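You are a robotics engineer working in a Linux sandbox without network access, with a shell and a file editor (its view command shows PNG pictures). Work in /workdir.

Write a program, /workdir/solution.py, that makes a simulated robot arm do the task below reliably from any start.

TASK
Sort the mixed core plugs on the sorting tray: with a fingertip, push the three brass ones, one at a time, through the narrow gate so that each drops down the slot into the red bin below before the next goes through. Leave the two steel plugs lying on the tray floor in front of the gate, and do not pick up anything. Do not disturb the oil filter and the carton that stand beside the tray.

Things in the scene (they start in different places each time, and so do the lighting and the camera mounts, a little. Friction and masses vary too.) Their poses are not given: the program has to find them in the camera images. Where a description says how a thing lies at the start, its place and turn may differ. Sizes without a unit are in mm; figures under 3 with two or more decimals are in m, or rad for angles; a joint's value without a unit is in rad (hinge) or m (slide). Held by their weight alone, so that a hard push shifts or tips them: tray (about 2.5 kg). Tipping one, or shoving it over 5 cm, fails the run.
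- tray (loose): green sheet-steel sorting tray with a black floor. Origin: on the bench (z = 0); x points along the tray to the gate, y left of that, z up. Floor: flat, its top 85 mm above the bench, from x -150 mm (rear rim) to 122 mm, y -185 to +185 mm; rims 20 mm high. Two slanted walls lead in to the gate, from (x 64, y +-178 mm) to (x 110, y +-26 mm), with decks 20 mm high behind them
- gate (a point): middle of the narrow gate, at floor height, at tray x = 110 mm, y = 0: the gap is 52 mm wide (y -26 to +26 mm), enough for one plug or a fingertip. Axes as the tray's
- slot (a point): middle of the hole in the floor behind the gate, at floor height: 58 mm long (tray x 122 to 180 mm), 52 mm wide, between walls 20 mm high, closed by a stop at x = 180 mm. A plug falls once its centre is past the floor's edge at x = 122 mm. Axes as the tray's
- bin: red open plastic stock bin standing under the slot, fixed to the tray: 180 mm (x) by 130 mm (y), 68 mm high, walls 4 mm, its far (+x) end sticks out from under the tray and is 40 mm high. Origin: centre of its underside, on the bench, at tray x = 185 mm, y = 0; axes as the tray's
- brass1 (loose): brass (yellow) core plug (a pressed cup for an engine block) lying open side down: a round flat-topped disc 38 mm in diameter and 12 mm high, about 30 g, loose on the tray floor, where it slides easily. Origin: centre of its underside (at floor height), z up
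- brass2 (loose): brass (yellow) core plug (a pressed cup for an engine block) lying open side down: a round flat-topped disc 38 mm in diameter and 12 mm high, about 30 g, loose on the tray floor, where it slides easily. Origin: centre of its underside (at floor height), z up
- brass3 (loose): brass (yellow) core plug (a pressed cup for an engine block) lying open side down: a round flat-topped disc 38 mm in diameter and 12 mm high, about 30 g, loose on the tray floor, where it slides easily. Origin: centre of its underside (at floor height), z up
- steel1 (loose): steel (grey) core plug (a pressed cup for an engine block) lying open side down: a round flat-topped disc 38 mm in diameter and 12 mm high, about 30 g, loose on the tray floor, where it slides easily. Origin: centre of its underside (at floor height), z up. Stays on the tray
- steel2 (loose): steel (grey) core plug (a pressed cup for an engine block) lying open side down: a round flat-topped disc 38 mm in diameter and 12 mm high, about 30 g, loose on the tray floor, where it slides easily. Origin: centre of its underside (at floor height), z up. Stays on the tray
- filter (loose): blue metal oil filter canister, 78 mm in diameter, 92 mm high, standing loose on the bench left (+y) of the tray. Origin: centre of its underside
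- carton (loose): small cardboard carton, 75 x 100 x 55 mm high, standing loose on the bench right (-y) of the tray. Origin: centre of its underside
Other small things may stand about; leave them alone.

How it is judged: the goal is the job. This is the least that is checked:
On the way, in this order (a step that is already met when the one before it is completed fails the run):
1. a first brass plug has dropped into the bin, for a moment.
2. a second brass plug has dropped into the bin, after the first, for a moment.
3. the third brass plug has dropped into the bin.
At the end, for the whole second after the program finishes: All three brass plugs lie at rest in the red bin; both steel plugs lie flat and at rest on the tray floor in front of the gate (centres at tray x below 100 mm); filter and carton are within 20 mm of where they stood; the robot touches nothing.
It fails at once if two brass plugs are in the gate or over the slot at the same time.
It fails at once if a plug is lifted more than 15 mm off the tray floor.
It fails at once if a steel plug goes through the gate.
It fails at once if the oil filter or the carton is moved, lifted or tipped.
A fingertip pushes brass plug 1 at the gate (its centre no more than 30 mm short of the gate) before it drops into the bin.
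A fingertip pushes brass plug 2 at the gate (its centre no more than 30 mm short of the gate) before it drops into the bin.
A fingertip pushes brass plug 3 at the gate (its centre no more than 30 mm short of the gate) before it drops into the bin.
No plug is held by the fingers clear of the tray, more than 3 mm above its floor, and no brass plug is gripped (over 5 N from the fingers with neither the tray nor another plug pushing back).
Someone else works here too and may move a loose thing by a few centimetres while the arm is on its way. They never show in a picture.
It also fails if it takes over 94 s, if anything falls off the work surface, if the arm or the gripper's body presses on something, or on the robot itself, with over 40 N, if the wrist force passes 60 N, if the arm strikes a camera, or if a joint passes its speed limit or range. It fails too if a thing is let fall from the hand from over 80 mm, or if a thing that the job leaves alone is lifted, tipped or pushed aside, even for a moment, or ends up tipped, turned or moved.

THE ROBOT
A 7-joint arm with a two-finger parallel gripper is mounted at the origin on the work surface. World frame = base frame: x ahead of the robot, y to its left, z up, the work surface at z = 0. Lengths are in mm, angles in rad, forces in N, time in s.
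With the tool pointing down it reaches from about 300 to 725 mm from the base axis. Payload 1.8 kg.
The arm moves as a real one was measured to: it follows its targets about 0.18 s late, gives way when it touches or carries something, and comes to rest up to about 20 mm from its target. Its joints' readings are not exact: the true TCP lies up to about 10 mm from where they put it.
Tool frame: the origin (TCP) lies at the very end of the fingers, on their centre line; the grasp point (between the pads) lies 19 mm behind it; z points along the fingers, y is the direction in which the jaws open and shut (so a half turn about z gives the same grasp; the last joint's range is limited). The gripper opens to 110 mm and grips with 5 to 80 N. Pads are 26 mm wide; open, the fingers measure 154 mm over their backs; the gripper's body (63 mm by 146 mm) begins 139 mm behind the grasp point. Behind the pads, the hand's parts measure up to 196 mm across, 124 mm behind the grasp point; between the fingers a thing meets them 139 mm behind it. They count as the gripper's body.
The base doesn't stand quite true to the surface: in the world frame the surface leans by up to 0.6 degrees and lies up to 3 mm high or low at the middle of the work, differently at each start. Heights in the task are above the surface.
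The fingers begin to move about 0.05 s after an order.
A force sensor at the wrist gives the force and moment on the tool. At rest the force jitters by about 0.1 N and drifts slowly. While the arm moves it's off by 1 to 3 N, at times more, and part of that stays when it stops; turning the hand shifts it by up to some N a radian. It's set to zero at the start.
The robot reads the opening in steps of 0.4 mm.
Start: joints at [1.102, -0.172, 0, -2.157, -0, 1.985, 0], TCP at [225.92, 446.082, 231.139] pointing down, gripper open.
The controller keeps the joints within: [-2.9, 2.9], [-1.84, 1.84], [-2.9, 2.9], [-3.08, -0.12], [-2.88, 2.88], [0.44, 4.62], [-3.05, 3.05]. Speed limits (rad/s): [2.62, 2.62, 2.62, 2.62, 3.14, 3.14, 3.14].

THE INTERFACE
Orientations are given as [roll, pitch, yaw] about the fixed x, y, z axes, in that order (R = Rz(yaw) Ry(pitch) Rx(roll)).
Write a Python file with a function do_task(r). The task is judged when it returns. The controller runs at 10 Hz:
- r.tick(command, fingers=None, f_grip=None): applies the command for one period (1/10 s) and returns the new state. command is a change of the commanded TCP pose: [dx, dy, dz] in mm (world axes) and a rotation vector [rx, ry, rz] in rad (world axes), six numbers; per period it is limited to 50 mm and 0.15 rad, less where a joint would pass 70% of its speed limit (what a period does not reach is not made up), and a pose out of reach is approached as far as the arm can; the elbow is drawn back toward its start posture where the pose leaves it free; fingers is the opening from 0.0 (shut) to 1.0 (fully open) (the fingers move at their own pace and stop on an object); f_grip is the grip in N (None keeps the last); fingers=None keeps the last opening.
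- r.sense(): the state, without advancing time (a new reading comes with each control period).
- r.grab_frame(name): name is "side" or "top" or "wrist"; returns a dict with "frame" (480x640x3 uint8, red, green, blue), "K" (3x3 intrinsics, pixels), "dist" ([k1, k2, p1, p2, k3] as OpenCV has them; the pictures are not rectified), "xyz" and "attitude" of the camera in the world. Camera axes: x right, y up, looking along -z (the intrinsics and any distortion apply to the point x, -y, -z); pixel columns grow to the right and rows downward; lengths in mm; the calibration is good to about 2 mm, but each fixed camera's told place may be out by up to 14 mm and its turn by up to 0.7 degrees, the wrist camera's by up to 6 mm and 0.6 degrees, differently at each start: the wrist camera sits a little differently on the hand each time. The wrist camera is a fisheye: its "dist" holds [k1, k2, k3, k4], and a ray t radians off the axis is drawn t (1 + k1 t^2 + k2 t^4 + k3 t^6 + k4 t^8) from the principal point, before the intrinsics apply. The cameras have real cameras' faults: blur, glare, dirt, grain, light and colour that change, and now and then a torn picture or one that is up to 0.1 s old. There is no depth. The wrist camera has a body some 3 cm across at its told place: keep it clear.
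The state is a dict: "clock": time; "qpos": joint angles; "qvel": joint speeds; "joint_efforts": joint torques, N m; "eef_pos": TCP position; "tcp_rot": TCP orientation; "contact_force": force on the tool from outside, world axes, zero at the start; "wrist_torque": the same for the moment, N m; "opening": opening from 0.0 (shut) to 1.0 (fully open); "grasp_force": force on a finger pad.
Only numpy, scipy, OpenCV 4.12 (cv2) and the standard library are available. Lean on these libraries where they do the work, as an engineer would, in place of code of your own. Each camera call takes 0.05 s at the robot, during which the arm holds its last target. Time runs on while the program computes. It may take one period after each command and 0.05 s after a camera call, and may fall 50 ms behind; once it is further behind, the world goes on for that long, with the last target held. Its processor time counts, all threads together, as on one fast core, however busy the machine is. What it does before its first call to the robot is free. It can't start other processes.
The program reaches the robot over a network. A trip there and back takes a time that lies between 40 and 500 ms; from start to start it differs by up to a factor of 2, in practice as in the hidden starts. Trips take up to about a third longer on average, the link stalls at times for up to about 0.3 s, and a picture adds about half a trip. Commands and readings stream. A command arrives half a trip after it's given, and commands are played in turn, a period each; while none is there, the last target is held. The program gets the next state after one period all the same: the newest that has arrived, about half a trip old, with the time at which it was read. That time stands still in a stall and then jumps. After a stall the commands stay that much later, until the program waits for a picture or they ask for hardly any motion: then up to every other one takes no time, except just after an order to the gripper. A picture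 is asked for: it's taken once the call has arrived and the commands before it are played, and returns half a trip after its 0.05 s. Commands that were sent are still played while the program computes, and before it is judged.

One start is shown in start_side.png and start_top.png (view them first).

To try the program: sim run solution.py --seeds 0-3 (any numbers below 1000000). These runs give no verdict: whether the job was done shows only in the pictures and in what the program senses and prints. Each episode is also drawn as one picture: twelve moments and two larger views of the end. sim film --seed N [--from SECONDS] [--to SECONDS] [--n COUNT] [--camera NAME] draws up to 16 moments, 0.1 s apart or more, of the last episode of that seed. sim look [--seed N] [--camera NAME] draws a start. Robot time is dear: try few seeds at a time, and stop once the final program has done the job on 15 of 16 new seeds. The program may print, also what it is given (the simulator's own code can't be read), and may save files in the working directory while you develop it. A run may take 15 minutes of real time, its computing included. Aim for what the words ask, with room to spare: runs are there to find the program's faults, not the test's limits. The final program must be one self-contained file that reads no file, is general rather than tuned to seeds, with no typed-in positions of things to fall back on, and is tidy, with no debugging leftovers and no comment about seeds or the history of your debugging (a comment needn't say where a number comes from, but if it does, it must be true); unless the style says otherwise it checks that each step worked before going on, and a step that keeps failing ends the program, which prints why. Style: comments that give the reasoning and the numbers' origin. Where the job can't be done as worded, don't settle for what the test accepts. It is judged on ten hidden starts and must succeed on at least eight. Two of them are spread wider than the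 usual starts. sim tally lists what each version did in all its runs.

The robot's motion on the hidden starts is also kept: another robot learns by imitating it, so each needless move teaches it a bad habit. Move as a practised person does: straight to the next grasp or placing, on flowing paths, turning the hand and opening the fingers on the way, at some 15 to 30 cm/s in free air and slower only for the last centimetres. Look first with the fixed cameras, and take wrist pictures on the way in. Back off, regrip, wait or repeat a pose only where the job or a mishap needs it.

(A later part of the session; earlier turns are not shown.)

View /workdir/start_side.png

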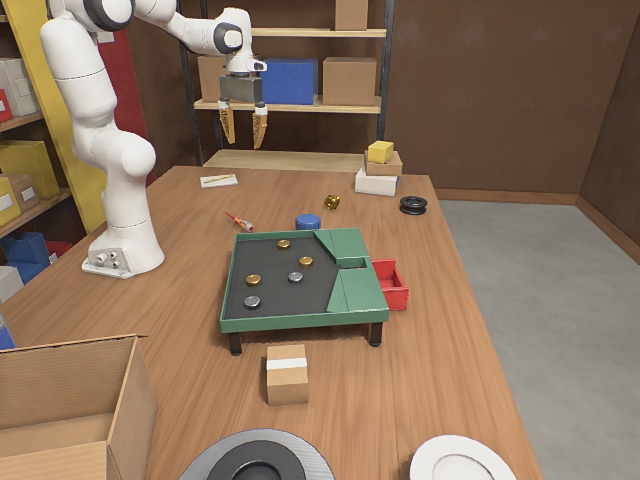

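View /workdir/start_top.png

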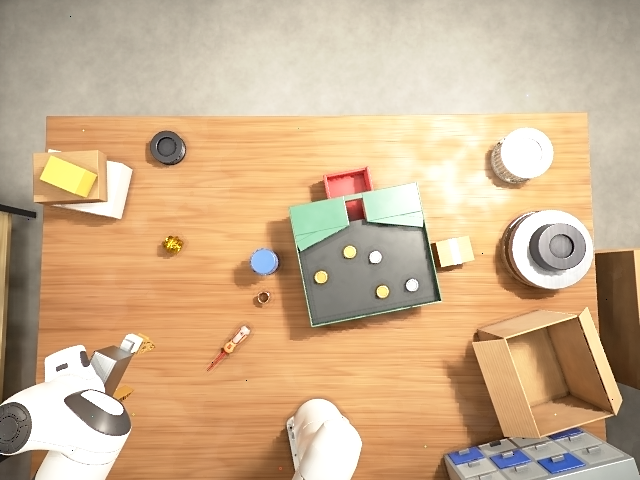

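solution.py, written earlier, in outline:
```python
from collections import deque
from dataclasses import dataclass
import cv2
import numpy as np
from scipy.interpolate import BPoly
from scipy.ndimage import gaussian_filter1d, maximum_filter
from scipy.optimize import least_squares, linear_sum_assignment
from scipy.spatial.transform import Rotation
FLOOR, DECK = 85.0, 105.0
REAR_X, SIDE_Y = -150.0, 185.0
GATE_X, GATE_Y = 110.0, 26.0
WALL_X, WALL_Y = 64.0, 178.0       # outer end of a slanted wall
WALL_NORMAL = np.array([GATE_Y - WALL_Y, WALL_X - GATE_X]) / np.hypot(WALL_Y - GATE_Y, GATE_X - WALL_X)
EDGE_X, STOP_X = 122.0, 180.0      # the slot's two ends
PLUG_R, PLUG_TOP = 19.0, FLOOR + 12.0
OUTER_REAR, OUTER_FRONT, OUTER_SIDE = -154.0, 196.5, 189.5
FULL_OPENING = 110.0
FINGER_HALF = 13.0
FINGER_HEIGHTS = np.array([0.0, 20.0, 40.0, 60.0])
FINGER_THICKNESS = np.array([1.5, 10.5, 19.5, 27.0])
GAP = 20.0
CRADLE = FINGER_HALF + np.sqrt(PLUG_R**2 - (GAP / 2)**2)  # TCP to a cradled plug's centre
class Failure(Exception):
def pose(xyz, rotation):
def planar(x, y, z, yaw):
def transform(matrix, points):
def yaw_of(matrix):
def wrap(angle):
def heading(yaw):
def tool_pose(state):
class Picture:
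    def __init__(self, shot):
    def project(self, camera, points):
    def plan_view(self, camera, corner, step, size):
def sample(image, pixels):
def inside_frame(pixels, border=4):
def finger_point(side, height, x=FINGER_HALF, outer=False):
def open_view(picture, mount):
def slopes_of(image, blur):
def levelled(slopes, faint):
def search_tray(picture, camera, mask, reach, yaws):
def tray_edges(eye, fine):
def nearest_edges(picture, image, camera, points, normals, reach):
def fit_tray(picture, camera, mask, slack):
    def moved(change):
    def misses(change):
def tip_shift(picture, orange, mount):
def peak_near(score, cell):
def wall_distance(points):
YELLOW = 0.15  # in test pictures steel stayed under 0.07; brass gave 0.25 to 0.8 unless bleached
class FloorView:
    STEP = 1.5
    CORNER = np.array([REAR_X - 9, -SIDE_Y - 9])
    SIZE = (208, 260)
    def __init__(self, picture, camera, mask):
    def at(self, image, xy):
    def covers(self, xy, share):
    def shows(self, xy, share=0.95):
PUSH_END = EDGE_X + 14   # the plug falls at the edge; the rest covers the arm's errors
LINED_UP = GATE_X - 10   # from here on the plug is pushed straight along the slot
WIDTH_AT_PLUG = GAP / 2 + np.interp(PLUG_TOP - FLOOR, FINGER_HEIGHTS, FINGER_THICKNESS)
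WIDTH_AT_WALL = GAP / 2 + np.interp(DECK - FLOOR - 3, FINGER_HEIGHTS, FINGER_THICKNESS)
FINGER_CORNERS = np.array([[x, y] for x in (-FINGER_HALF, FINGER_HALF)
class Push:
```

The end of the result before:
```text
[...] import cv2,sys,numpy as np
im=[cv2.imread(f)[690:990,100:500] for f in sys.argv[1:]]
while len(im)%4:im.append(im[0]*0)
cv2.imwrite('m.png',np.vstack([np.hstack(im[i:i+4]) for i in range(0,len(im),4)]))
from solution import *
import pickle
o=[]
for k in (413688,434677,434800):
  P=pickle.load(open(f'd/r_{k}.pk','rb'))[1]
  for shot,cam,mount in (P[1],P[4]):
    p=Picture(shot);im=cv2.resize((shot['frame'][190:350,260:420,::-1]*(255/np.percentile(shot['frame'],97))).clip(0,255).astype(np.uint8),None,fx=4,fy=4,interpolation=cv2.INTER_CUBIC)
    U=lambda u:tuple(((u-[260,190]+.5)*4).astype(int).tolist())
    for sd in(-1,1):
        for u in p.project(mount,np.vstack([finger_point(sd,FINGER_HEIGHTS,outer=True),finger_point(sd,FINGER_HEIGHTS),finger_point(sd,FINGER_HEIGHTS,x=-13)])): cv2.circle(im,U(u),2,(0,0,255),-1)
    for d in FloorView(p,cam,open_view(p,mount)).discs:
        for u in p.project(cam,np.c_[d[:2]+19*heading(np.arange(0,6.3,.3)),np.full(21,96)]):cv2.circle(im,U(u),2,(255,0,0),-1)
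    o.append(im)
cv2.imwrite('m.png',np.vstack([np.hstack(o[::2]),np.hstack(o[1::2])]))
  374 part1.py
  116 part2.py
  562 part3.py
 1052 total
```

```bash
cd /workdir && sed -n 312,730p solution.py
```

```text
def wall_distance(points):
    """Distance from points on the floor to the nearest rim, slanted wall or slot wall."""
    x, y = points[..., 0] - GATE_X, np.abs(points[..., 1]) - GATE_Y
    slanted = x * WALL_NORMAL[0] + y * WALL_NORMAL[1]
    beside_slanted = x * WALL_NORMAL[1] - y * WALL_NORMAL[0] > 0
    front = np.where(beside_slanted, slanted, np.where(x > 0, -y, np.hypot(x, y)))
    front = np.where((x > 0) & (y > 0), -y, front)
    return np.minimum(front, np.minimum(points[..., 0] - REAR_X, SIDE_Y - np.abs(points[..., 1])))


YELLOW = 0.15  # in test pictures steel stayed under 0.07; brass gave 0.25 to 0.8 unless bleached


class FloorView:
    """The plug-sized bright discs in a plan view of the tray floor."""

    STEP = 1.5
    CORNER = np.array([REAR_X - 9, -SIDE_Y - 9])
    SIZE = (208, 260)

    def __init__(self, picture, camera, mask):
        # A plug's clearest outline is the rounded edge just below its top.
        pixels = picture.plan_view(camera, np.r_[self.CORNER, PLUG_TOP - 1], self.STEP, self.SIZE)
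        seen = (inside_frame(pixels) & (sample(mask, pixels) > 0)).astype(np.float32)
        log = sample(picture.log, pixels)
        # Red and green carry both metals' brightness.
        slopes = levelled(slopes_of(log[..., 0] + log[..., 1], 1.0), 0.04) * seen[..., None]
        x, y = np.meshgrid(*[np.arange(-16, 17, dtype=np.float32) * self.STEP] * 2)
        radius = np.hypot(x, y) + 1e-6
        ring = np.exp(-0.5 * ((radius - PLUG_R) / 1.5)**2)
        ring /= ring.sum()
        self.visible = cv2.filter2D(seen, -1, ring)
        self.burnt = cv2.filter2D(sample(picture.burnt, pixels), -1, ring)
        # The score is the share of a plug-sized ring on which brightness falls outward.
        score = sum(cv2.filter2D(slope, -1, -ring * axis / radius)
                    for slope, axis in zip(cv2.split(slopes), (x, y))) / np.maximum(self.visible, 0.6)
        self.discs = []  # rows of x, y, score, yellowness
        yellow = (log[..., 0] + log[..., 1]) / 2 - log[..., 2]
        peaks = (score > 0.5) & (score == maximum_filter(score, 19)) & (self.visible > 0.55)
        for cell in zip(*np.nonzero(peaks)):
            at = peak_near(score, cell)
            xy = self.CORNER + at * self.STEP
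            if wall_distance(xy) > PLUG_R - 5 and xy[0] < EDGE_X + 3:
                tint, shown = (cv2.getRectSubPix(m, (33, 33), tuple(at)) for m in (yellow, seen))
                inner, outer = (radius < 16) & (shown > 0.5), (radius > 23) & (shown > 0.5)
                if inner.any() and outer.any():
                    # The black floor around the plug shows the colour of the light.
                    yellowness = np.median(tint[inner]) - np.median(tint[outer])
                    # The shadow along a wall can pass for part of a grey ring.
                    doubt = 0.1 * (wall_distance(xy) < 34 and yellowness < YELLOW)
                    self.discs.append([*xy, score[cell] - doubt, yellowness])
        self.discs = np.array(sorted(self.discs, key=lambda disc: -disc[2])).reshape(-1, 4)

    def at(self, image, xy):
        return sample(image, ((xy - self.CORNER) / self.STEP)[None, None])[0, 0]

    def covers(self, xy, share):
        """Whether that share of a plug's rim at xy would be in view."""
        return self.at(self.visible, xy) > share

    def shows(self, xy, share=0.95):
        """Whether a plug at xy would surely have been found: no glare there either."""
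        return self.covers(xy, share) and self.at(self.burnt, xy) < 0.05


# ---------------------------------------------------------------- planning a push

PUSH_END = EDGE_X + 14   # the plug falls at the edge; the rest covers the arm's errors
LINED_UP = GATE_X - 10   # from here on the plug is pushed straight along the slot
# Half widths of the two fingers together, at a plug's top and at a wall's top.
WIDTH_AT_PLUG = GAP / 2 + np.interp(PLUG_TOP - FLOOR, FINGER_HEIGHTS, FINGER_THICKNESS)
WIDTH_AT_WALL = GAP / 2 + np.interp(DECK - FLOOR - 3, FINGER_HEIGHTS, FINGER_THICKNESS)
FINGER_CORNERS = np.array([[x, y] for x in (-FINGER_HALF, FINGER_HALF)
                           for y in (-WIDTH_AT_WALL, WIDTH_AT_WALL)])


class Push:
    """A smooth way for one plug, clear of the others and the walls, found by sampling.

    The plug follows a Bezier curve and the hand turns with it, so that the plug always
    lies in front of the tips. A way is described by nine numbers: first direction; length
    of the first and the last leg; two middle control points' offsets; the hand's first
    turn away from the direction (of use beside a wall); room between tips and plug on landing.
    """

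    LOW = np.array([-2.2, 5, 8, -130, -130, -130, -130, -0.4, 5])
    HIGH = np.array([2.2, 110, 90, 130, 130, 130, 130, 0.4, 12])

    def __init__(self, plug, others, aside=False):
        """Plan through the gate, or with `aside` a short straight way out of the traffic."""
        self.plug, self.aside = plug, aside
        self.start, self.others = plug.xy, np.array([other.xy for other in others])
        self.random = np.random.default_rng(0)
        shapes = self.random.uniform(self.LOW, self.HIGH, (900, 9))
        shapes[:, 3:7] *= self.random.uniform(0, 1, (900, 1))**2  # mostly gentle bends
        self.improve(shapes, 7)

    def refresh(self, others):
        """Adapt the way to the plugs' latest places."""
        self.start, self.others = self.plug.xy, np.array([other.xy for other in others])
        self.improve(self.shape[None], 2)

    def improve(self, shapes, rounds):
        """Cross-entropy search: draw new shapes around the best so far."""
        for _ in range(rounds):
            best = shapes[np.argsort(self.rate(shapes)[0])[:10]]
            drawn = self.random.normal(size=(120, 9)) * (0.6 * best.std(0) + 0.01 * self.HIGH)
            shapes = np.clip(np.vstack([best, best[np.arange(120) % min(len(best), 4)] + drawn]),
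                             self.LOW, self.HIGH)
        cost, room = self.rate(shapes)
        pick = cost.argmin()
        self.shape, self.cost, self.room = shapes[pick], cost[pick], room[pick]

    def ways(self, shapes, count):
        """The plug's places and the hand's yaws; the first entry is the hand's landing."""
        direction = heading(shapes[:, 0])
        if self.aside:
            length = np.linspace(0, 1, count)[:, None] * (25 + shapes[:, 1, None, None])
            xy = self.start + length * direction[:, None]
            yaw = np.repeat(shapes[:, :1], count, 1)
        else:
            end = np.array([max(LINED_UP, min(self.start[0] + 25, PUSH_END - 1)), 0.0])
            second = self.start + shapes[:, 1:2] * direction
            fifth = end - shapes[:, 2:3] * [1, 0]
            control = np.stack(np.broadcast_arrays(
                self.start, second, (2 * second + fifth) / 3 + shapes[:, 3:5],
                (second + 2 * fifth) / 3 + shapes[:, 5:7], fifth, end))
            curve, along = BPoly(control[:, None], [0, 1]), np.linspace(0, 1, count)
            xy, tangent = (curve(along, order).transpose(1, 0, 2) for order in (0, 1))
            yaw = np.arctan2(tangent[..., 1], tangent[..., 0])
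        gone = np.cumsum(np.linalg.norm(np.diff(xy, axis=1, prepend=xy[:, :1]), axis=2), 1)
        yaw = yaw + shapes[:, 7:8] * np.clip(1 - gone / 60, 0, 1)
        landing = xy[:, 0] - shapes[:, 8:9] * heading(yaw[:, 0])
        return np.concatenate([landing[:, None], xy], 1), np.c_[yaw[:, 0], yaw]

    def rooms(self, xy, yaw):
        """Free room of plug and of fingers, each to the nearest other plug and wall."""
        forward = heading(yaw)
        left = forward[..., ::-1] * [-1, 1]
        tcp = xy - CRADLE * forward
        plug_plug = fingers_plug = np.inf
        for other in self.others:
            plug_plug = np.minimum(plug_plug, np.linalg.norm(xy - other, axis=-1) - 2 * PLUG_R)
            fingers_plug = np.minimum(fingers_plug, np.hypot(
                np.maximum(np.abs(((other - tcp) * forward).sum(-1)) - FINGER_HALF, 0),
                np.maximum(np.abs(((other - tcp) * left).sum(-1)) - WIDTH_AT_PLUG, 0)) - PLUG_R)
        fingers_wall = np.min([wall_distance(tcp + x * forward + y * left)
                               for x, y in FINGER_CORNERS], 0)
        return plug_plug, fingers_plug, wall_distance(xy) - PLUG_R, fingers_wall

    def rate(self, shapes):
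        """Each shape's cost (about mm of travel) and the least room along it."""
        xy, yaw = self.ways(shapes, 22)
        rooms = np.array(self.rooms(xy, yaw))
        # The plug's room at its start is given: it only counts if the way makes it less.
        given = np.minimum(rooms[[0, 2], :, 1:2], 0)
        rooms[[0, 2]] -= given
        rooms[[0, 2], :, 0] = np.inf
        # Wanted: 14 mm to other plugs, and the 7 mm to the walls that the gate allows.
        lack = np.maximum(np.array([14, 14, 7, 7])[:, None, None] - rooms, 0)
        room = rooms.min((0, 2))
        step = np.linalg.norm(np.diff(xy, axis=1), axis=2)
        turn = np.abs(np.diff(yaw, axis=1))
        cost = (step.sum(1) + 25 * turn.sum(1) + 900 * (turn**2 / (step + 1)).sum(1)
                + 1.5 * (lack.max(2)**2).sum(0) + 2 * (lack**2).mean(2).sum(0)
                + 3 * lack[3, :, 0]**2 + 60 * np.maximum(2 - room, 0)
                + 1.5 * (self.HIGH[8] - shapes[:, 8])**2 + 400 * shapes[:, 7]**2
                # Turned further than this, the wrist camera loses sight of the gate.
                + 500 * np.maximum(np.abs(yaw).max(1) - 1.7, 0))
        if self.aside:  # end well away from the gate
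            cost += 10 * np.maximum(130 - np.linalg.norm(xy[:, -1] - [GATE_X, 0], axis=1), 0)
        return cost, room

    def waypoints(self):
        """The TCP's (x, y, yaw) from the landing to the end of the push."""
        xy, yaw = (part[0] for part in self.ways(self.shape[None], 80))
        if not self.aside:
            xy, yaw = np.vstack([xy, [PUSH_END, 0]]), np.r_[yaw, 0]
        return np.c_[xy - CRADLE * heading(yaw), yaw]


# ---------------------------------------------------------------- moving

PERIOD = 0.1
HOVER_Z = FLOOR + 4     # tips while pushing: off the floor, well below a plug's top
LOOK_Z = DECK + 10      # tips above a landing place: clear of rims and plugs
TRAVEL_Z = DECK + 24    # the arm was seen to dip up to 9 mm when it sets off backward


def ease(u):
    u = np.clip(u, 0, 1)
    return u * u * (3 - 2 * u)


def flight(start, end):
    """Waypoints, one a period: up out of the tray if need be, across, and down to `end`."""
    # An eased move peaks at 1.5 times its mean speed: here at 330 mm/s or 1.3 rad/s.
    across = max(np.linalg.norm(end[:2] - start[:2]) / 220, abs(end[3] - start[3]) / 0.87, 0.5)
    low = start[2] < DECK + 5
    delay = 0.3 if low else 0.0  # the tips leave the walls before the hand turns
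    # The height is reached a little after the place, so the hand arrives moving downward
    # and a picture taken then is sharp.
    total = delay + across + 0.2
    t = np.linspace(0, total, int(np.ceil(total / PERIOD)) + 1)[1:]
    path = start + ease((t - delay) / across)[:, None] * (end - start)
    if low:
        top = max(TRAVEL_Z, end[2])
        path[:, 2] = (start[2] + (top - start[2]) * ease(t / (0.5 + (top - TRAVEL_Z) / 100))
                      + (end[2] - top) * ease(1 - (total - t) / 0.6))
    else:
        path[:, 2] = start[2] + (end[2] - start[2]) * ease(t / total)
    return path


def timed_push(way):
    """Waypoints, one a period, along a push's (x, y, yaw)."""
    step = np.abs(np.diff(way, axis=0))
    # Slow enough for the plug not to slide on ahead, and slower still through the gate.
    plug_x = way[1:, 0] + CRADLE * np.cos(way[1:, 2])
    speed = np.interp(plug_x, [GATE_X - 60, GATE_X - 15], [110, 65])
    t = np.r_[0, np.cumsum(np.maximum(np.hypot(*step[:, :2].T) / speed, step[:, 2] / 0.8))]
    # Smoothing in time gives a gentle start, corners and stop.
    ticks = np.arange(-2 * PERIOD, t[-1] + 3 * PERIOD, PERIOD)
    path = gaussian_filter1d(np.column_stack([np.interp(ticks, t, part) for part in way.T]),
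                             1.0, axis=0, mode="nearest")[1:]
    return np.insert(path, 2, HOVER_Z, axis=1)


def jacobians(state):
    """The flange's and the TCP's motion (m, rad) per joint turn, by a Franka arm's links."""
    links = ((0, 333, 0), (0, 0, -1), (0, 316, 1), (82.5, 0, 1), (-82.5, 384, -1), (0, 0, 1), (88, 0, 1))
    frame, joints = np.eye(4), []
    for (length, offset, twist), angle in zip(links, state["qpos"]):
        frame = frame @ pose([length, 0, 0], Rotation.from_euler("x", twist * np.pi / 2))
        frame = frame @ planar(0, 0, offset, angle)
        joints.append(frame[:3, 2:])
    axes, places = np.transpose(joints, (2, 0, 1))
    return [np.c_[np.cross(axes, (point - places) / 1000), axes].T
            for point in (places[-1] + 107 * axes[-1], state["eef_pos"])]


class Arm:
    """Makes the arm's reading follow goals (x, y, z, yaw) in the world frame.

    The arm is soft: friction and damping hold it some 10 mm off its path, on a side that
    changes whenever a joint turns back. A model gives the lead that makes up for that,
    and what is left is trimmed away from the readings.
    """

    # Springs and dampers at the joints and at the flange, and the joints' friction, in SI
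    # units. All fitted together to logged moves: good as a whole, not one by one.
    JOINT_SPRING = np.diag([44, 6, 51, 28, 36, 7.3, 17])
    JOINT_DAMPER = np.diag([6.1, 2.3, 5.2, 6.0, 0.8, 0.06, 1.6])
    FLANGE_SPRING = np.diag([288] * 3 + [17.7] * 3)
    FLANGE_DAMPER = np.diag([33] * 3 + [2.9] * 3)
    FRICTION = np.array([0.42, 0.6, 0.6, 0.8, 0.95, 0.47, 0.78])
    LAG = 0.32  # command to reading, the network included, from the same logs

    def __init__(self, robot):
        self.robot, self.state = robot, robot.sense()
        self.goal = self.reading()
        self.command = np.insert(self.goal, 3, [0.0, 0.0])  # x, y, z and three turns
        self.turning = np.zeros(7)  # each joint's last direction, -1 to 1
        self.trim, self.error = np.zeros(4), np.zeros(4)
        self.time = self.state["clock"]
        self.held_up_until = -1.0  # while the floor is felt for, height errors aren't trimmed
        self.sent = deque([np.r_[self.time, self.goal, self.trim]], maxlen=30)

    def reading(self):
        return np.r_[self.state["eef_pos"], yaw_of(tool_pose(self.state))]

    def lead(self, goal):
        """The offset of the command whose spring force overcomes friction and damping."""
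        move = goal - self.goal
        velocity = np.r_[move[:3] / 1000, 0, 0, wrap(move[3])] / PERIOD
        flange, tcp = jacobians(self.state)
        speeds = np.linalg.pinv(tcp) @ velocity
        self.turning = np.clip(self.turning + speeds * PERIOD / 0.002, -1, 1)
        # Friction varies from start to start; too little lead is safer than too much.
        torque = (0.9 * self.FRICTION * self.turning
                  + (self.JOINT_DAMPER + flange.T @ self.FLANGE_DAMPER @ flange) @ speeds)
        offset = tcp @ np.linalg.solve(self.JOINT_SPRING + flange.T @ self.FLANGE_SPRING @ flange, torque)
        # A lag that is the same in all directions stays on the path and smooths the motion.
        return (offset - 0.18 * velocity) * [1000, 1000, 1000, 1, 1, 1]

    def step(self, goal):
        change = np.insert(goal + self.trim, 3, [0.0, 0.0]) + self.lead(goal) - self.command
        change[5] = wrap(change[5])
        change /= max(1.0, np.linalg.norm(change[:3]) / 49, np.linalg.norm(change[3:]) / 0.149)
        before = self.state["clock"]
        self.state = self.robot.tick(change, GAP / FULL_OPENING)
        self.command, self.goal = self.command + change, goal
        self.time = max(self.time + PERIOD, self.state["clock"])
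        if self.time - self.sent[-1][0] > 1.2 * PERIOD:  # the last goal was held meanwhile
            self.sent.append(np.r_[self.time - PERIOD, self.sent[-1][1:]])
        self.sent.append(np.r_[self.time, goal, self.trim])
        if self.state["clock"] > before:
            self.learn_trim()

    def learn_trim(self):
        """Compare the reading with the past goal it answers to.

        The lag varies with the link, so the best fitting one is taken: being late along
        the path then doesn't count as an error, being beside it does.
        """
        sent, lags = np.array(self.sent), np.arange(0.2, 0.8, 0.01)
        past = np.column_stack([np.interp(self.state["clock"] - lags, sent[:, 0], column)
                                for column in sent.T[1:]])
        errors = past[:, :4] - self.reading()
        errors[:, 3] = wrap(errors[:, 3])
        best = np.argmin(((errors / [3, 3, 3, 0.03])**2).sum(1) + ((lags - self.LAG) / 0.04)**2)
        self.error = errors[best]
        # Errors at speed come from inertia and are gone when the arm slows down.
        speed = np.linalg.norm(np.gradient(past[:, :3], lags, axis=0)[best])
        gain = np.full(4, 0.55 / (1 + (speed / 140)**4))
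        gain[2] *= self.time > self.held_up_until
        limit = np.array([20, 20, 6, 0.08])
        self.trim = np.clip(self.trim + gain * (past[best, 4:] + self.error - self.trim),
                            -limit, limit)


# ---------------------------------------------------------------- what is where

@dataclass(eq=False)
class Plug:
    xy: np.ndarray
    brass: bool
    pushed: bool = False   # pushed over the edge
    dropped: bool = False  # and seen to be gone
    missing: bool = False  # not where it should be in the last picture that showed the place
    tries: int = 0


@dataclass
class Sight:
    """What one wrist picture showed."""
    told: np.ndarray      # the camera in the world, by the joint readings
    camera: np.ndarray    # the camera in the tray frame
    floor: FloorView


class Scene:
    """The tray's pose in the frame of the joint readings, and the plugs on the tray."""

    SURE = 0.66  # ring scores: plugs mostly gave over 0.7, corners and glare under 0.6

    def __init__(self, robot):
        self.robot = robot
        # With the arm at rest, a wrist picture's told pose gives the camera's told mount.
        wrist = Picture(robot.grab_frame("wrist"))
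        self.told_mount = np.linalg.inv(tool_pose(robot.sense())) @ wrist.told
        self.mount = self.told_mount
        self.orange, self.tips_aside, self.tips_deeper = 0.0, np.zeros(3), 0.0
        self.sight, self.tray, self.plugs = None, None, []
        self.twist = 0.0
        for name in ("top", "side", "top", "side"):  # glare can blind either
            self.survey(Picture(robot.grab_frame(name)))
            if self.plugs:
                break
        if self.tray is None:
            raise Failure("the fixed cameras don't show the tray")
        self.surveyed_yaw = yaw_of(self.tray)

    def survey(self, picture):
        """Find the tray, and the plugs on it, in a fixed camera's picture."""
        mask = np.ones((480, 640), np.uint8)
        ahead = planar(550, 0, 0, 0)  # the search covers the arm's reach in front of it
        tray = ahead @ search_tray(picture, np.linalg.inv(ahead) @ picture.told, mask, 400,
                                   np.arange(-1.2, 1.21, 0.06))
        # The tray stands level on the bench; only its place and turn are open.
        camera, agreement = fit_tray(picture, np.linalg.inv(tray) @ picture.told, mask,
                                     np.array([0.002, 0.002, 0.1, 20, 20, 0.5]))
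        if agreement > 0.7:
            self.tray = picture.told @ np.linalg.inv(camera)
            self.take_stock(FloorView(picture, camera, mask))

    def take_stock(self, floor):
        """List the plugs if all five show, three of them clearly yellower than the rest."""
        discs = floor.discs[:5]
        if len(discs) == 5 and discs[4, 2] > 0.58:
            discs = discs[np.argsort(-discs[:, 3])]
            if discs[2, 3] - discs[3, 3] > 0.08:
                self.plugs = [Plug(disc[:2], brass=rank < 3) for rank, disc in enumerate(discs)]
        return bool(self.plugs)

    def to_world(self, waypoint):
        return np.r_[transform(self.tray, waypoint[:3]), waypoint[3] + yaw_of(self.tray)]

    def to_tray(self, goal):
        return np.r_[transform(np.linalg.inv(self.tray), goal[:3]), wrap(goal[3] - yaw_of(self.tray))]

    def interpret(self, shot):
        """Fit the tray in a wrist picture and find the discs on it; None if that fails."""
        picture = Picture(shot)
        # Summed over the pictures, the fingers stay and their background fades.
        self.orange = self.orange + picture.orange
        self.tips_aside = tip_shift(picture, self.orange, self.told_mount)
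        self.place_mount()
        mask = open_view(picture, self.mount)
        if self.sight:
            expected = self.sight.camera @ np.linalg.inv(self.sight.told) @ picture.told
        else:
            expected = np.linalg.inv(self.tray) @ picture.told

        def fit_from(start):
            camera, agreement = fit_tray(picture, start, mask, np.array([0.03, 0.03, 0.1, 20, 20, 10]))
            # A tray can be slid and turned, not raised or tilted. The first picture has the
            # fixed camera's and the arm's errors to allow for as well.
            rise = abs(camera[2, 3] - expected[2, 3])
            tilt = np.linalg.norm(camera[2, :3] - expected[2, :3])
            level = rise < 10 and tilt < 0.04 if self.sight else rise < 25 and tilt < 0.08
            return agreement * level, camera

        # The edge fit only reaches a centimetre, so first see whether the tray has been moved.
        moved = search_tray(picture, expected, mask, 90, np.arange(-0.28, 0.29, 0.07))
        agreement, camera = fit_from(np.linalg.inv(moved) @ expected)
        if agreement < 0.75:
            agreement, camera = max((agreement, camera), fit_from(expected), key=lambda fit: fit[0])
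        if agreement < 0.6:  # good fits gave 0.65 to 1
```

```bash
cd /workdir && cat dbg.py | head -60; ls -t d/r_*.pk | head -30; cat > t18.py <<'E'
import solution as S
from solution import *
import pickle,glob,os
def ts(picture, orange, mount, reach, faint):
    heights = FINGER_HEIGHTS[:3]
    drawn = np.zeros((480, 640), np.uint8)
    for side in (-1, 1):
        corners = np.vstack([finger_point(side, heights, outer=True), finger_point(side, heights),
                             finger_point(side, heights, x=-FINGER_HALF)])
        hull = cv2.convexHull(np.round(picture.project(mount, corners) * 16).astype(np.int32))
        cv2.fillConvexPoly(drawn, hull, 255, cv2.LINE_AA, shift=4)
    u, v = np.round(picture.project(mount, np.array([FINGER_HALF, 0, 0]))).astype(int)
    shape = drawn[v - 8:v + 20, u - 50:u + 50].astype(np.float32)
    window = orange[v - 8 - reach:v + 20 + reach, u - 50 - reach:u + 50 + reach]
    s=slopes_of(window,0.3)
    if faint: s=levelled(s,faint)
    score = cv2.matchTemplate(s, slopes_of(shape, 0.3), cv2.TM_CCORR)
    return score
for f in sorted(glob.glob('d/r_*.pk'),key=os.path.getmtime):
    D=pickle.load(open(f,'rb'))
    try: P=D[1]
    except: continue
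    if len(P)<4: continue
    print(f)
    for name,reach,faint in (('old',11,0),('lev',13,0.03)):
        o=0;out=[];acc=0
        for shot,cam,mount in P[:8]:
            p=Picture(shot)
            tm=mount.copy()
            if not out: m0=P[0][2]
            if faint:
                acc=acc+ts(p,p.orange,m0,reach,faint); sc=acc
            else:
                o=o+p.orange; sc=ts(p,o,m0,reach,0)
            out.append(peak_near(sc,np.unravel_index(sc.argmax(),sc.shape))-reach)
        print(' ',name,' '.join('%5.1f,%4.1f'%tuple(x) for x in out))
E
OMP_NUM_THREADS=1 python3 t18.py
```

```text


import pickle as _pk
_task=do_task;_L=[];_P=[];_E=[]
def _hook(cls,name,fn):
    o=getattr(cls,name)
    def w(self,*a,**k):
        v=o(self,*a,**k);fn(self,v,*a,**k);return v
    setattr(cls,name,w)
_r=lambda x,n=1:np.round(x,n).tolist()
_hook(Sorter,'step',lambda s,v,w:_L.append((s.arm.state['clock'],np.array(w),s.tips(),s.arm.error.copy(),s.arm.trim.copy(),s.force(),s.arm.state['eef_pos'])))
def _i(s,v,shot):
    _P.append((shot,None if v is None else v.camera,s.mount))
    if v is None:_E.append(f'{len(_L)} look failed');return
    t=s.tool_in(v);b=np.linalg.inv(s.tray)@v.told@np.linalg.inv(s.told_mount)
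    _E.append(f'{len(_L)} look#{len(_P)-1} tip {_r(t[:3,3])} news {_r(t[:3,3]-b[:3,3])} '+' '.join(f'({d[0]:.0f},{d[1]:.0f} {d[2]:.2f} {d[3]:.1f})' for d in v.floor.discs)+' near '+str([_r(q[:2]) for q in transform(np.linalg.inv(t),np.c_[v.floor.discs[:,:2],np.full(len(v.floor.discs),t[2,3])]) if np.hypot(*q[:2])<55]))
_hook(Scene,'interpret',_i)
_hook(Scene,'survey',lambda s,v,p:_E.append(f'survey '+(str([(_r(p.xy,0),p.brass) for p in s.plugs])+str(_r(s.tray[:2,3],0))+'%.2f'%yaw_of(s.tray) if s.tray is not None else '')))
_hook(Scene,'touched_floor',lambda s,v,z:_E.append(f'{len(_L)} touch {z-FLOOR:.1f} aside {_r(s.tips_aside)} twist {s.twist:.3f}'))
_hook(Sorter,'choose',lambda s,v:v and _E.append(f'{len(_L)} t={s.arm.time:.1f} choose {_r(v.plug.xy,0)} room {v.room:.1f} aside {v.aside} land {_r(v.waypoints()[0])}'))
_hook(Sorter,'approach',lambda s,v,p:v or _E.append(f'{len(_L)} APPROACH REDO room {p.room:.1f}'))
_o=Sorter.push_plug
def _pp(s,p):
    a=len(_L);_o(s,p);z=np.array([l[2][2] for l in _L[a+3:]])-FLOOR;e=np.array([l[3] for l in _L[a:]]);f=np.array([l[5] for l in _L[a:]])
    _E.append(f'{a}-{len(_L)} PUSH z {z.min():.1f}..{z.max():.1f} exy {np.hypot(e[:,0],e[:,1]).max():.1f} fxy {np.hypot(f[:,0],f[:,1]).max():.1f} fz {f[:,2].max():.1f}')
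Sorter.push_plug=_pp
def do_task(r):
    try:_task(r)
    finally:
        k=int(r.grab_frame('top')['xyz'][0]*1000);print('key',k);print('\n'.join(_E))
        _pk.dump((_L,_P),open(f'/workdir/d/r_{k}.pk','wb'))
d/r_434677.pk
d/r_429279.pk
d/r_416732.pk
d/r_413688.pk
d/r_434800.pk
d/r_411036.pk
d/r_428394.pk
d/r_427555.pk
d/r_445501.pk
d/r_401869.pk
d/r_411423.pk
d/r_449966.pk
d/r_427860.pk
d/r_389027.pk
d/r_440166.pk
d/r_446448.pk
d/r_414275.pk
d/r_410140.pk
d/r_409882.pk
d/r_416198.pk
d/r_418157.pk
d/r_418157.pk
  old   0.0, 0.3  -0.0, 0.3   0.6,-0.1   0.4,-0.1   0.9,-0.1   0.6,-0.2   0.7,-0.3   0.6,-0.2
  lev  -0.4, 0.6  -0.6, 0.3   0.5, 0.1  -0.5, 0.0   0.9, 0.2   0.6, 0.0   0.7, 0.1   0.5, 0.0
d/r_416198.pk
  old   0.4, 0.6  -0.2, 0.8   0.0, 0.8   0.1, 0.8   0.3, 0.6   0.3, 0.7   0.3, 0.7   0.3, 0.8
  lev  -0.5, 0.3  -0.6, 0.5  -0.2, 0.6  -0.1, 0.6   0.1, 0.6   0.0, 0.6   0.0, 0.7   0.0, 0.8
d/r_409882.pk
  old  -0.1, 0.5   0.3, 0.5   0.4, 0.4   0.5, 0.5   0.5, 0.4   0.3, 0.4   0.3, 0.4   0.4, 0.4
  lev  -0.0, 0.3   0.0, 0.3  -0.0, 0.3   0.3, 0.3  -0.7,-0.0  -0.6,-0.0  -0.6,-0.0  -0.6, 0.0
d/r_410140.pk
  old   0.5,-0.2   0.3,-0.3   0.5,-0.7   0.6,-0.7   0.6,-0.8   0.8,-0.8   0.8,-0.8   0.9,-0.8
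  lev   0.5,-0.5   0.5,-0.6   0.8,-1.0   0.8,-1.0   0.8,-1.1   0.8,-1.1   0.9,-1.1   0.9,-1.1
d/r_414275.pk
  old  -0.1, 0.8  -0.3, 1.0  -0.3, 1.0   0.0, 1.0   0.1, 1.1  -0.0, 1.1  -0.0, 1.1  -0.0, 1.1
  lev  -0.1, 0.7  -0.2, 0.8  -0.3, 0.9   0.0, 0.8   0.4, 0.8   0.1, 0.9   0.3, 0.9   0.1, 0.9
d/r_446448.pk
  old  -0.2, 0.8  -0.3, 0.9  -0.3, 0.9  -0.2, 0.9  -0.2, 0.9  -0.1, 0.8  -0.2, 0.8  -0.2, 0.7
  lev  -0.0, 0.1  -0.2, 0.4  -0.2, 0.4  -0.2, 0.3  -0.3, 0.4  -0.3, 0.2  -0.4, 0.3  -0.3, 0.2
d/r_440166.pk
  old   0.2, 0.1   0.3,-0.2   0.1,-0.3   0.3,-0.3   0.5,-0.3   0.3,-0.3   0.1,-0.3   0.3,-0.3
  lev   0.2,-0.0   0.2,-0.6   0.2,-0.5   0.3,-0.5   0.4,-0.5   0.3,-0.6   0.1,-0.7   0.3,-0.5
d/r_389027.pk
  old   0.2, 0.3   0.1,-0.3   0.1,-0.5   0.1,-0.3   0.3,-0.5   0.2,-0.4   0.5,-0.3   0.4,-0.4
  lev  -0.1,-0.2  -0.1,-0.2  -0.3,-0.2  -0.2,-0.1  -0.1,-0.2  -0.2,-0.2   0.8, 0.2   0.6, 0.1
d/r_427860.pk
  old  -0.4, 0.0  -0.1, 0.3   0.3,-0.1   0.2, 0.1   0.2, 0.3   0.2, 0.4   0.2, 0.5   0.3, 0.7
  lev  -0.6, 0.5  -0.4, 0.4  -0.1, 0.2  -0.0, 0.3   0.0, 0.6   0.0, 0.7   0.1, 0.7   0.1, 0.8
d/r_449966.pk
  old   0.2, 0.1   0.6, 0.0   0.4, 0.0   0.4, 0.0   0.2, 0.0   0.3, 0.0   0.3, 0.0   0.2, 0.0
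  lev   0.5,-0.1   0.6,-0.3   0.6,-0.1   0.7,-0.0   0.6, 0.0   0.5,-0.0   0.5,-0.0   0.4, 0.0
d/r_411423.pk
  old   0.1, 0.2   0.1, 0.2   0.1, 0.3   0.0, 0.3   0.0, 0.3   0.3, 0.3   0.3, 0.3   0.4, 0.3
  lev  -0.5,-0.2  -0.0,-0.2   0.1, 0.1   0.1, 0.1  -0.1,-0.1   0.2, 0.1  -0.1,-0.1   0.3, 0.2
d/r_401869.pk
  old   0.6, 2.3   0.2,-0.3  -0.2,-0.6   0.6, 0.2   0.8, 0.2   1.4, 0.5   1.4, 0.5   1.5, 0.5
  lev   0.2, 0.1   0.3,-0.3   0.3,-0.1   0.7, 0.2   0.9, 0.3   1.1, 0.4   1.2, 0.5   1.3, 0.6
d/r_445501.pk
  old  -0.1, 0.0  -0.7,-0.3  -0.8,-0.4  -0.7,-0.2  -0.7,-0.1  -0.3,-0.0  -0.9,-0.1  -1.1,-0.2
  lev  -0.1,-1.2  -0.5,-1.1  -0.3,-1.0  -0.2,-0.4  -0.3,-0.1  -0.3,-0.1  -0.6,-0.2  -1.1,-0.3
d/r_427555.pk
  old  -0.2,-0.4   0.2,-0.1   0.3,-0.1   0.5, 0.0   0.3, 0.1   0.2, 0.1   0.2, 0.1  -0.0,-0.0
  lev  -0.0,-0.7   0.2,-0.6   0.2,-0.7   1.1,-0.5  -0.2,-0.7  -0.2,-0.6  -0.2,-0.5  -0.2,-0.7
d/r_428394.pk
  old  -0.0,-0.2  -0.1,-0.3  -1.1,-0.7  -1.1,-0.7  -1.1,-0.8  -1.2,-0.8  -1.1,-0.7  -1.2,-0.9
  lev  -0.0,-0.3  -0.0,-0.4  -0.8,-0.3  -0.7,-0.3  -0.6,-0.4  -0.7,-0.4  -0.5,-0.3  -0.9,-0.4
d/r_411036.pk
  old   0.2,-0.4   0.4,-0.3   0.3, 0.1   0.4, 0.0   0.4, 0.3   0.5, 0.2   0.5, 0.1
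  lev   0.5,-0.2   0.6,-0.3   0.7, 0.0   0.6,-0.0   0.6, 0.1   0.7, 0.0   0.7, 0.0
d/r_434800.pk
  old   0.3, 0.4   1.8, 0.7   2.5, 0.9   2.6, 0.9   2.6, 0.9   2.5, 0.9   2.5, 0.9   2.5, 0.9
  lev   0.3, 0.4   1.5, 0.6   2.2, 0.6   2.3, 0.5   2.4, 0.5   2.2, 0.4   2.3, 0.3   2.2, 0.4
d/r_413688.pk
  old   1.7,-0.1   2.4,-0.9   1.8,-1.3   2.3,-1.5   1.7,-1.5   2.3,-1.8   2.2,-1.9   2.3,-1.9
  lev   2.8,-0.3   3.2,-0.5   3.0,-0.8   3.3,-0.8   2.7,-1.0   3.2,-1.1   2.9,-1.1   3.4,-1.1
d/r_416732.pk
  old  -0.1,-0.5  -0.2,-1.0  -0.1,-1.3  -0.1,-1.5  -0.0,-1.6   0.1,-1.7   0.1,-1.7   0.1,-1.5
  lev  -0.1,-0.3   0.1,-1.1   0.2,-1.2  -0.0,-1.4   0.1,-1.6   0.1,-1.7   0.1,-1.6   0.0,-1.4
d/r_429279.pk
  old  -0.2,-0.3  -0.0,-0.3  -0.3,-0.4  -0.4,-0.4  -0.3,-0.5   0.2,-0.4   0.2,-0.3
  lev  -0.4,-0.6  -0.1,-0.6  -0.2,-0.7  -0.1,-0.6  -0.1,-0.7   0.1,-0.7   0.0,-0.6
d/r_434677.pk
  old   0.2,-0.0   0.2,-0.5  -0.3,-0.8  -0.1,-0.5  -0.1,-0.5  -0.0,-0.4   0.6,-0.2   0.5,-0.2
  lev   0.5,-0.3   0.4,-0.5   0.2,-0.5   0.3,-0.5   0.2,-0.3   0.2,-0.5   0.3,-0.3   0.3,-0.3
```

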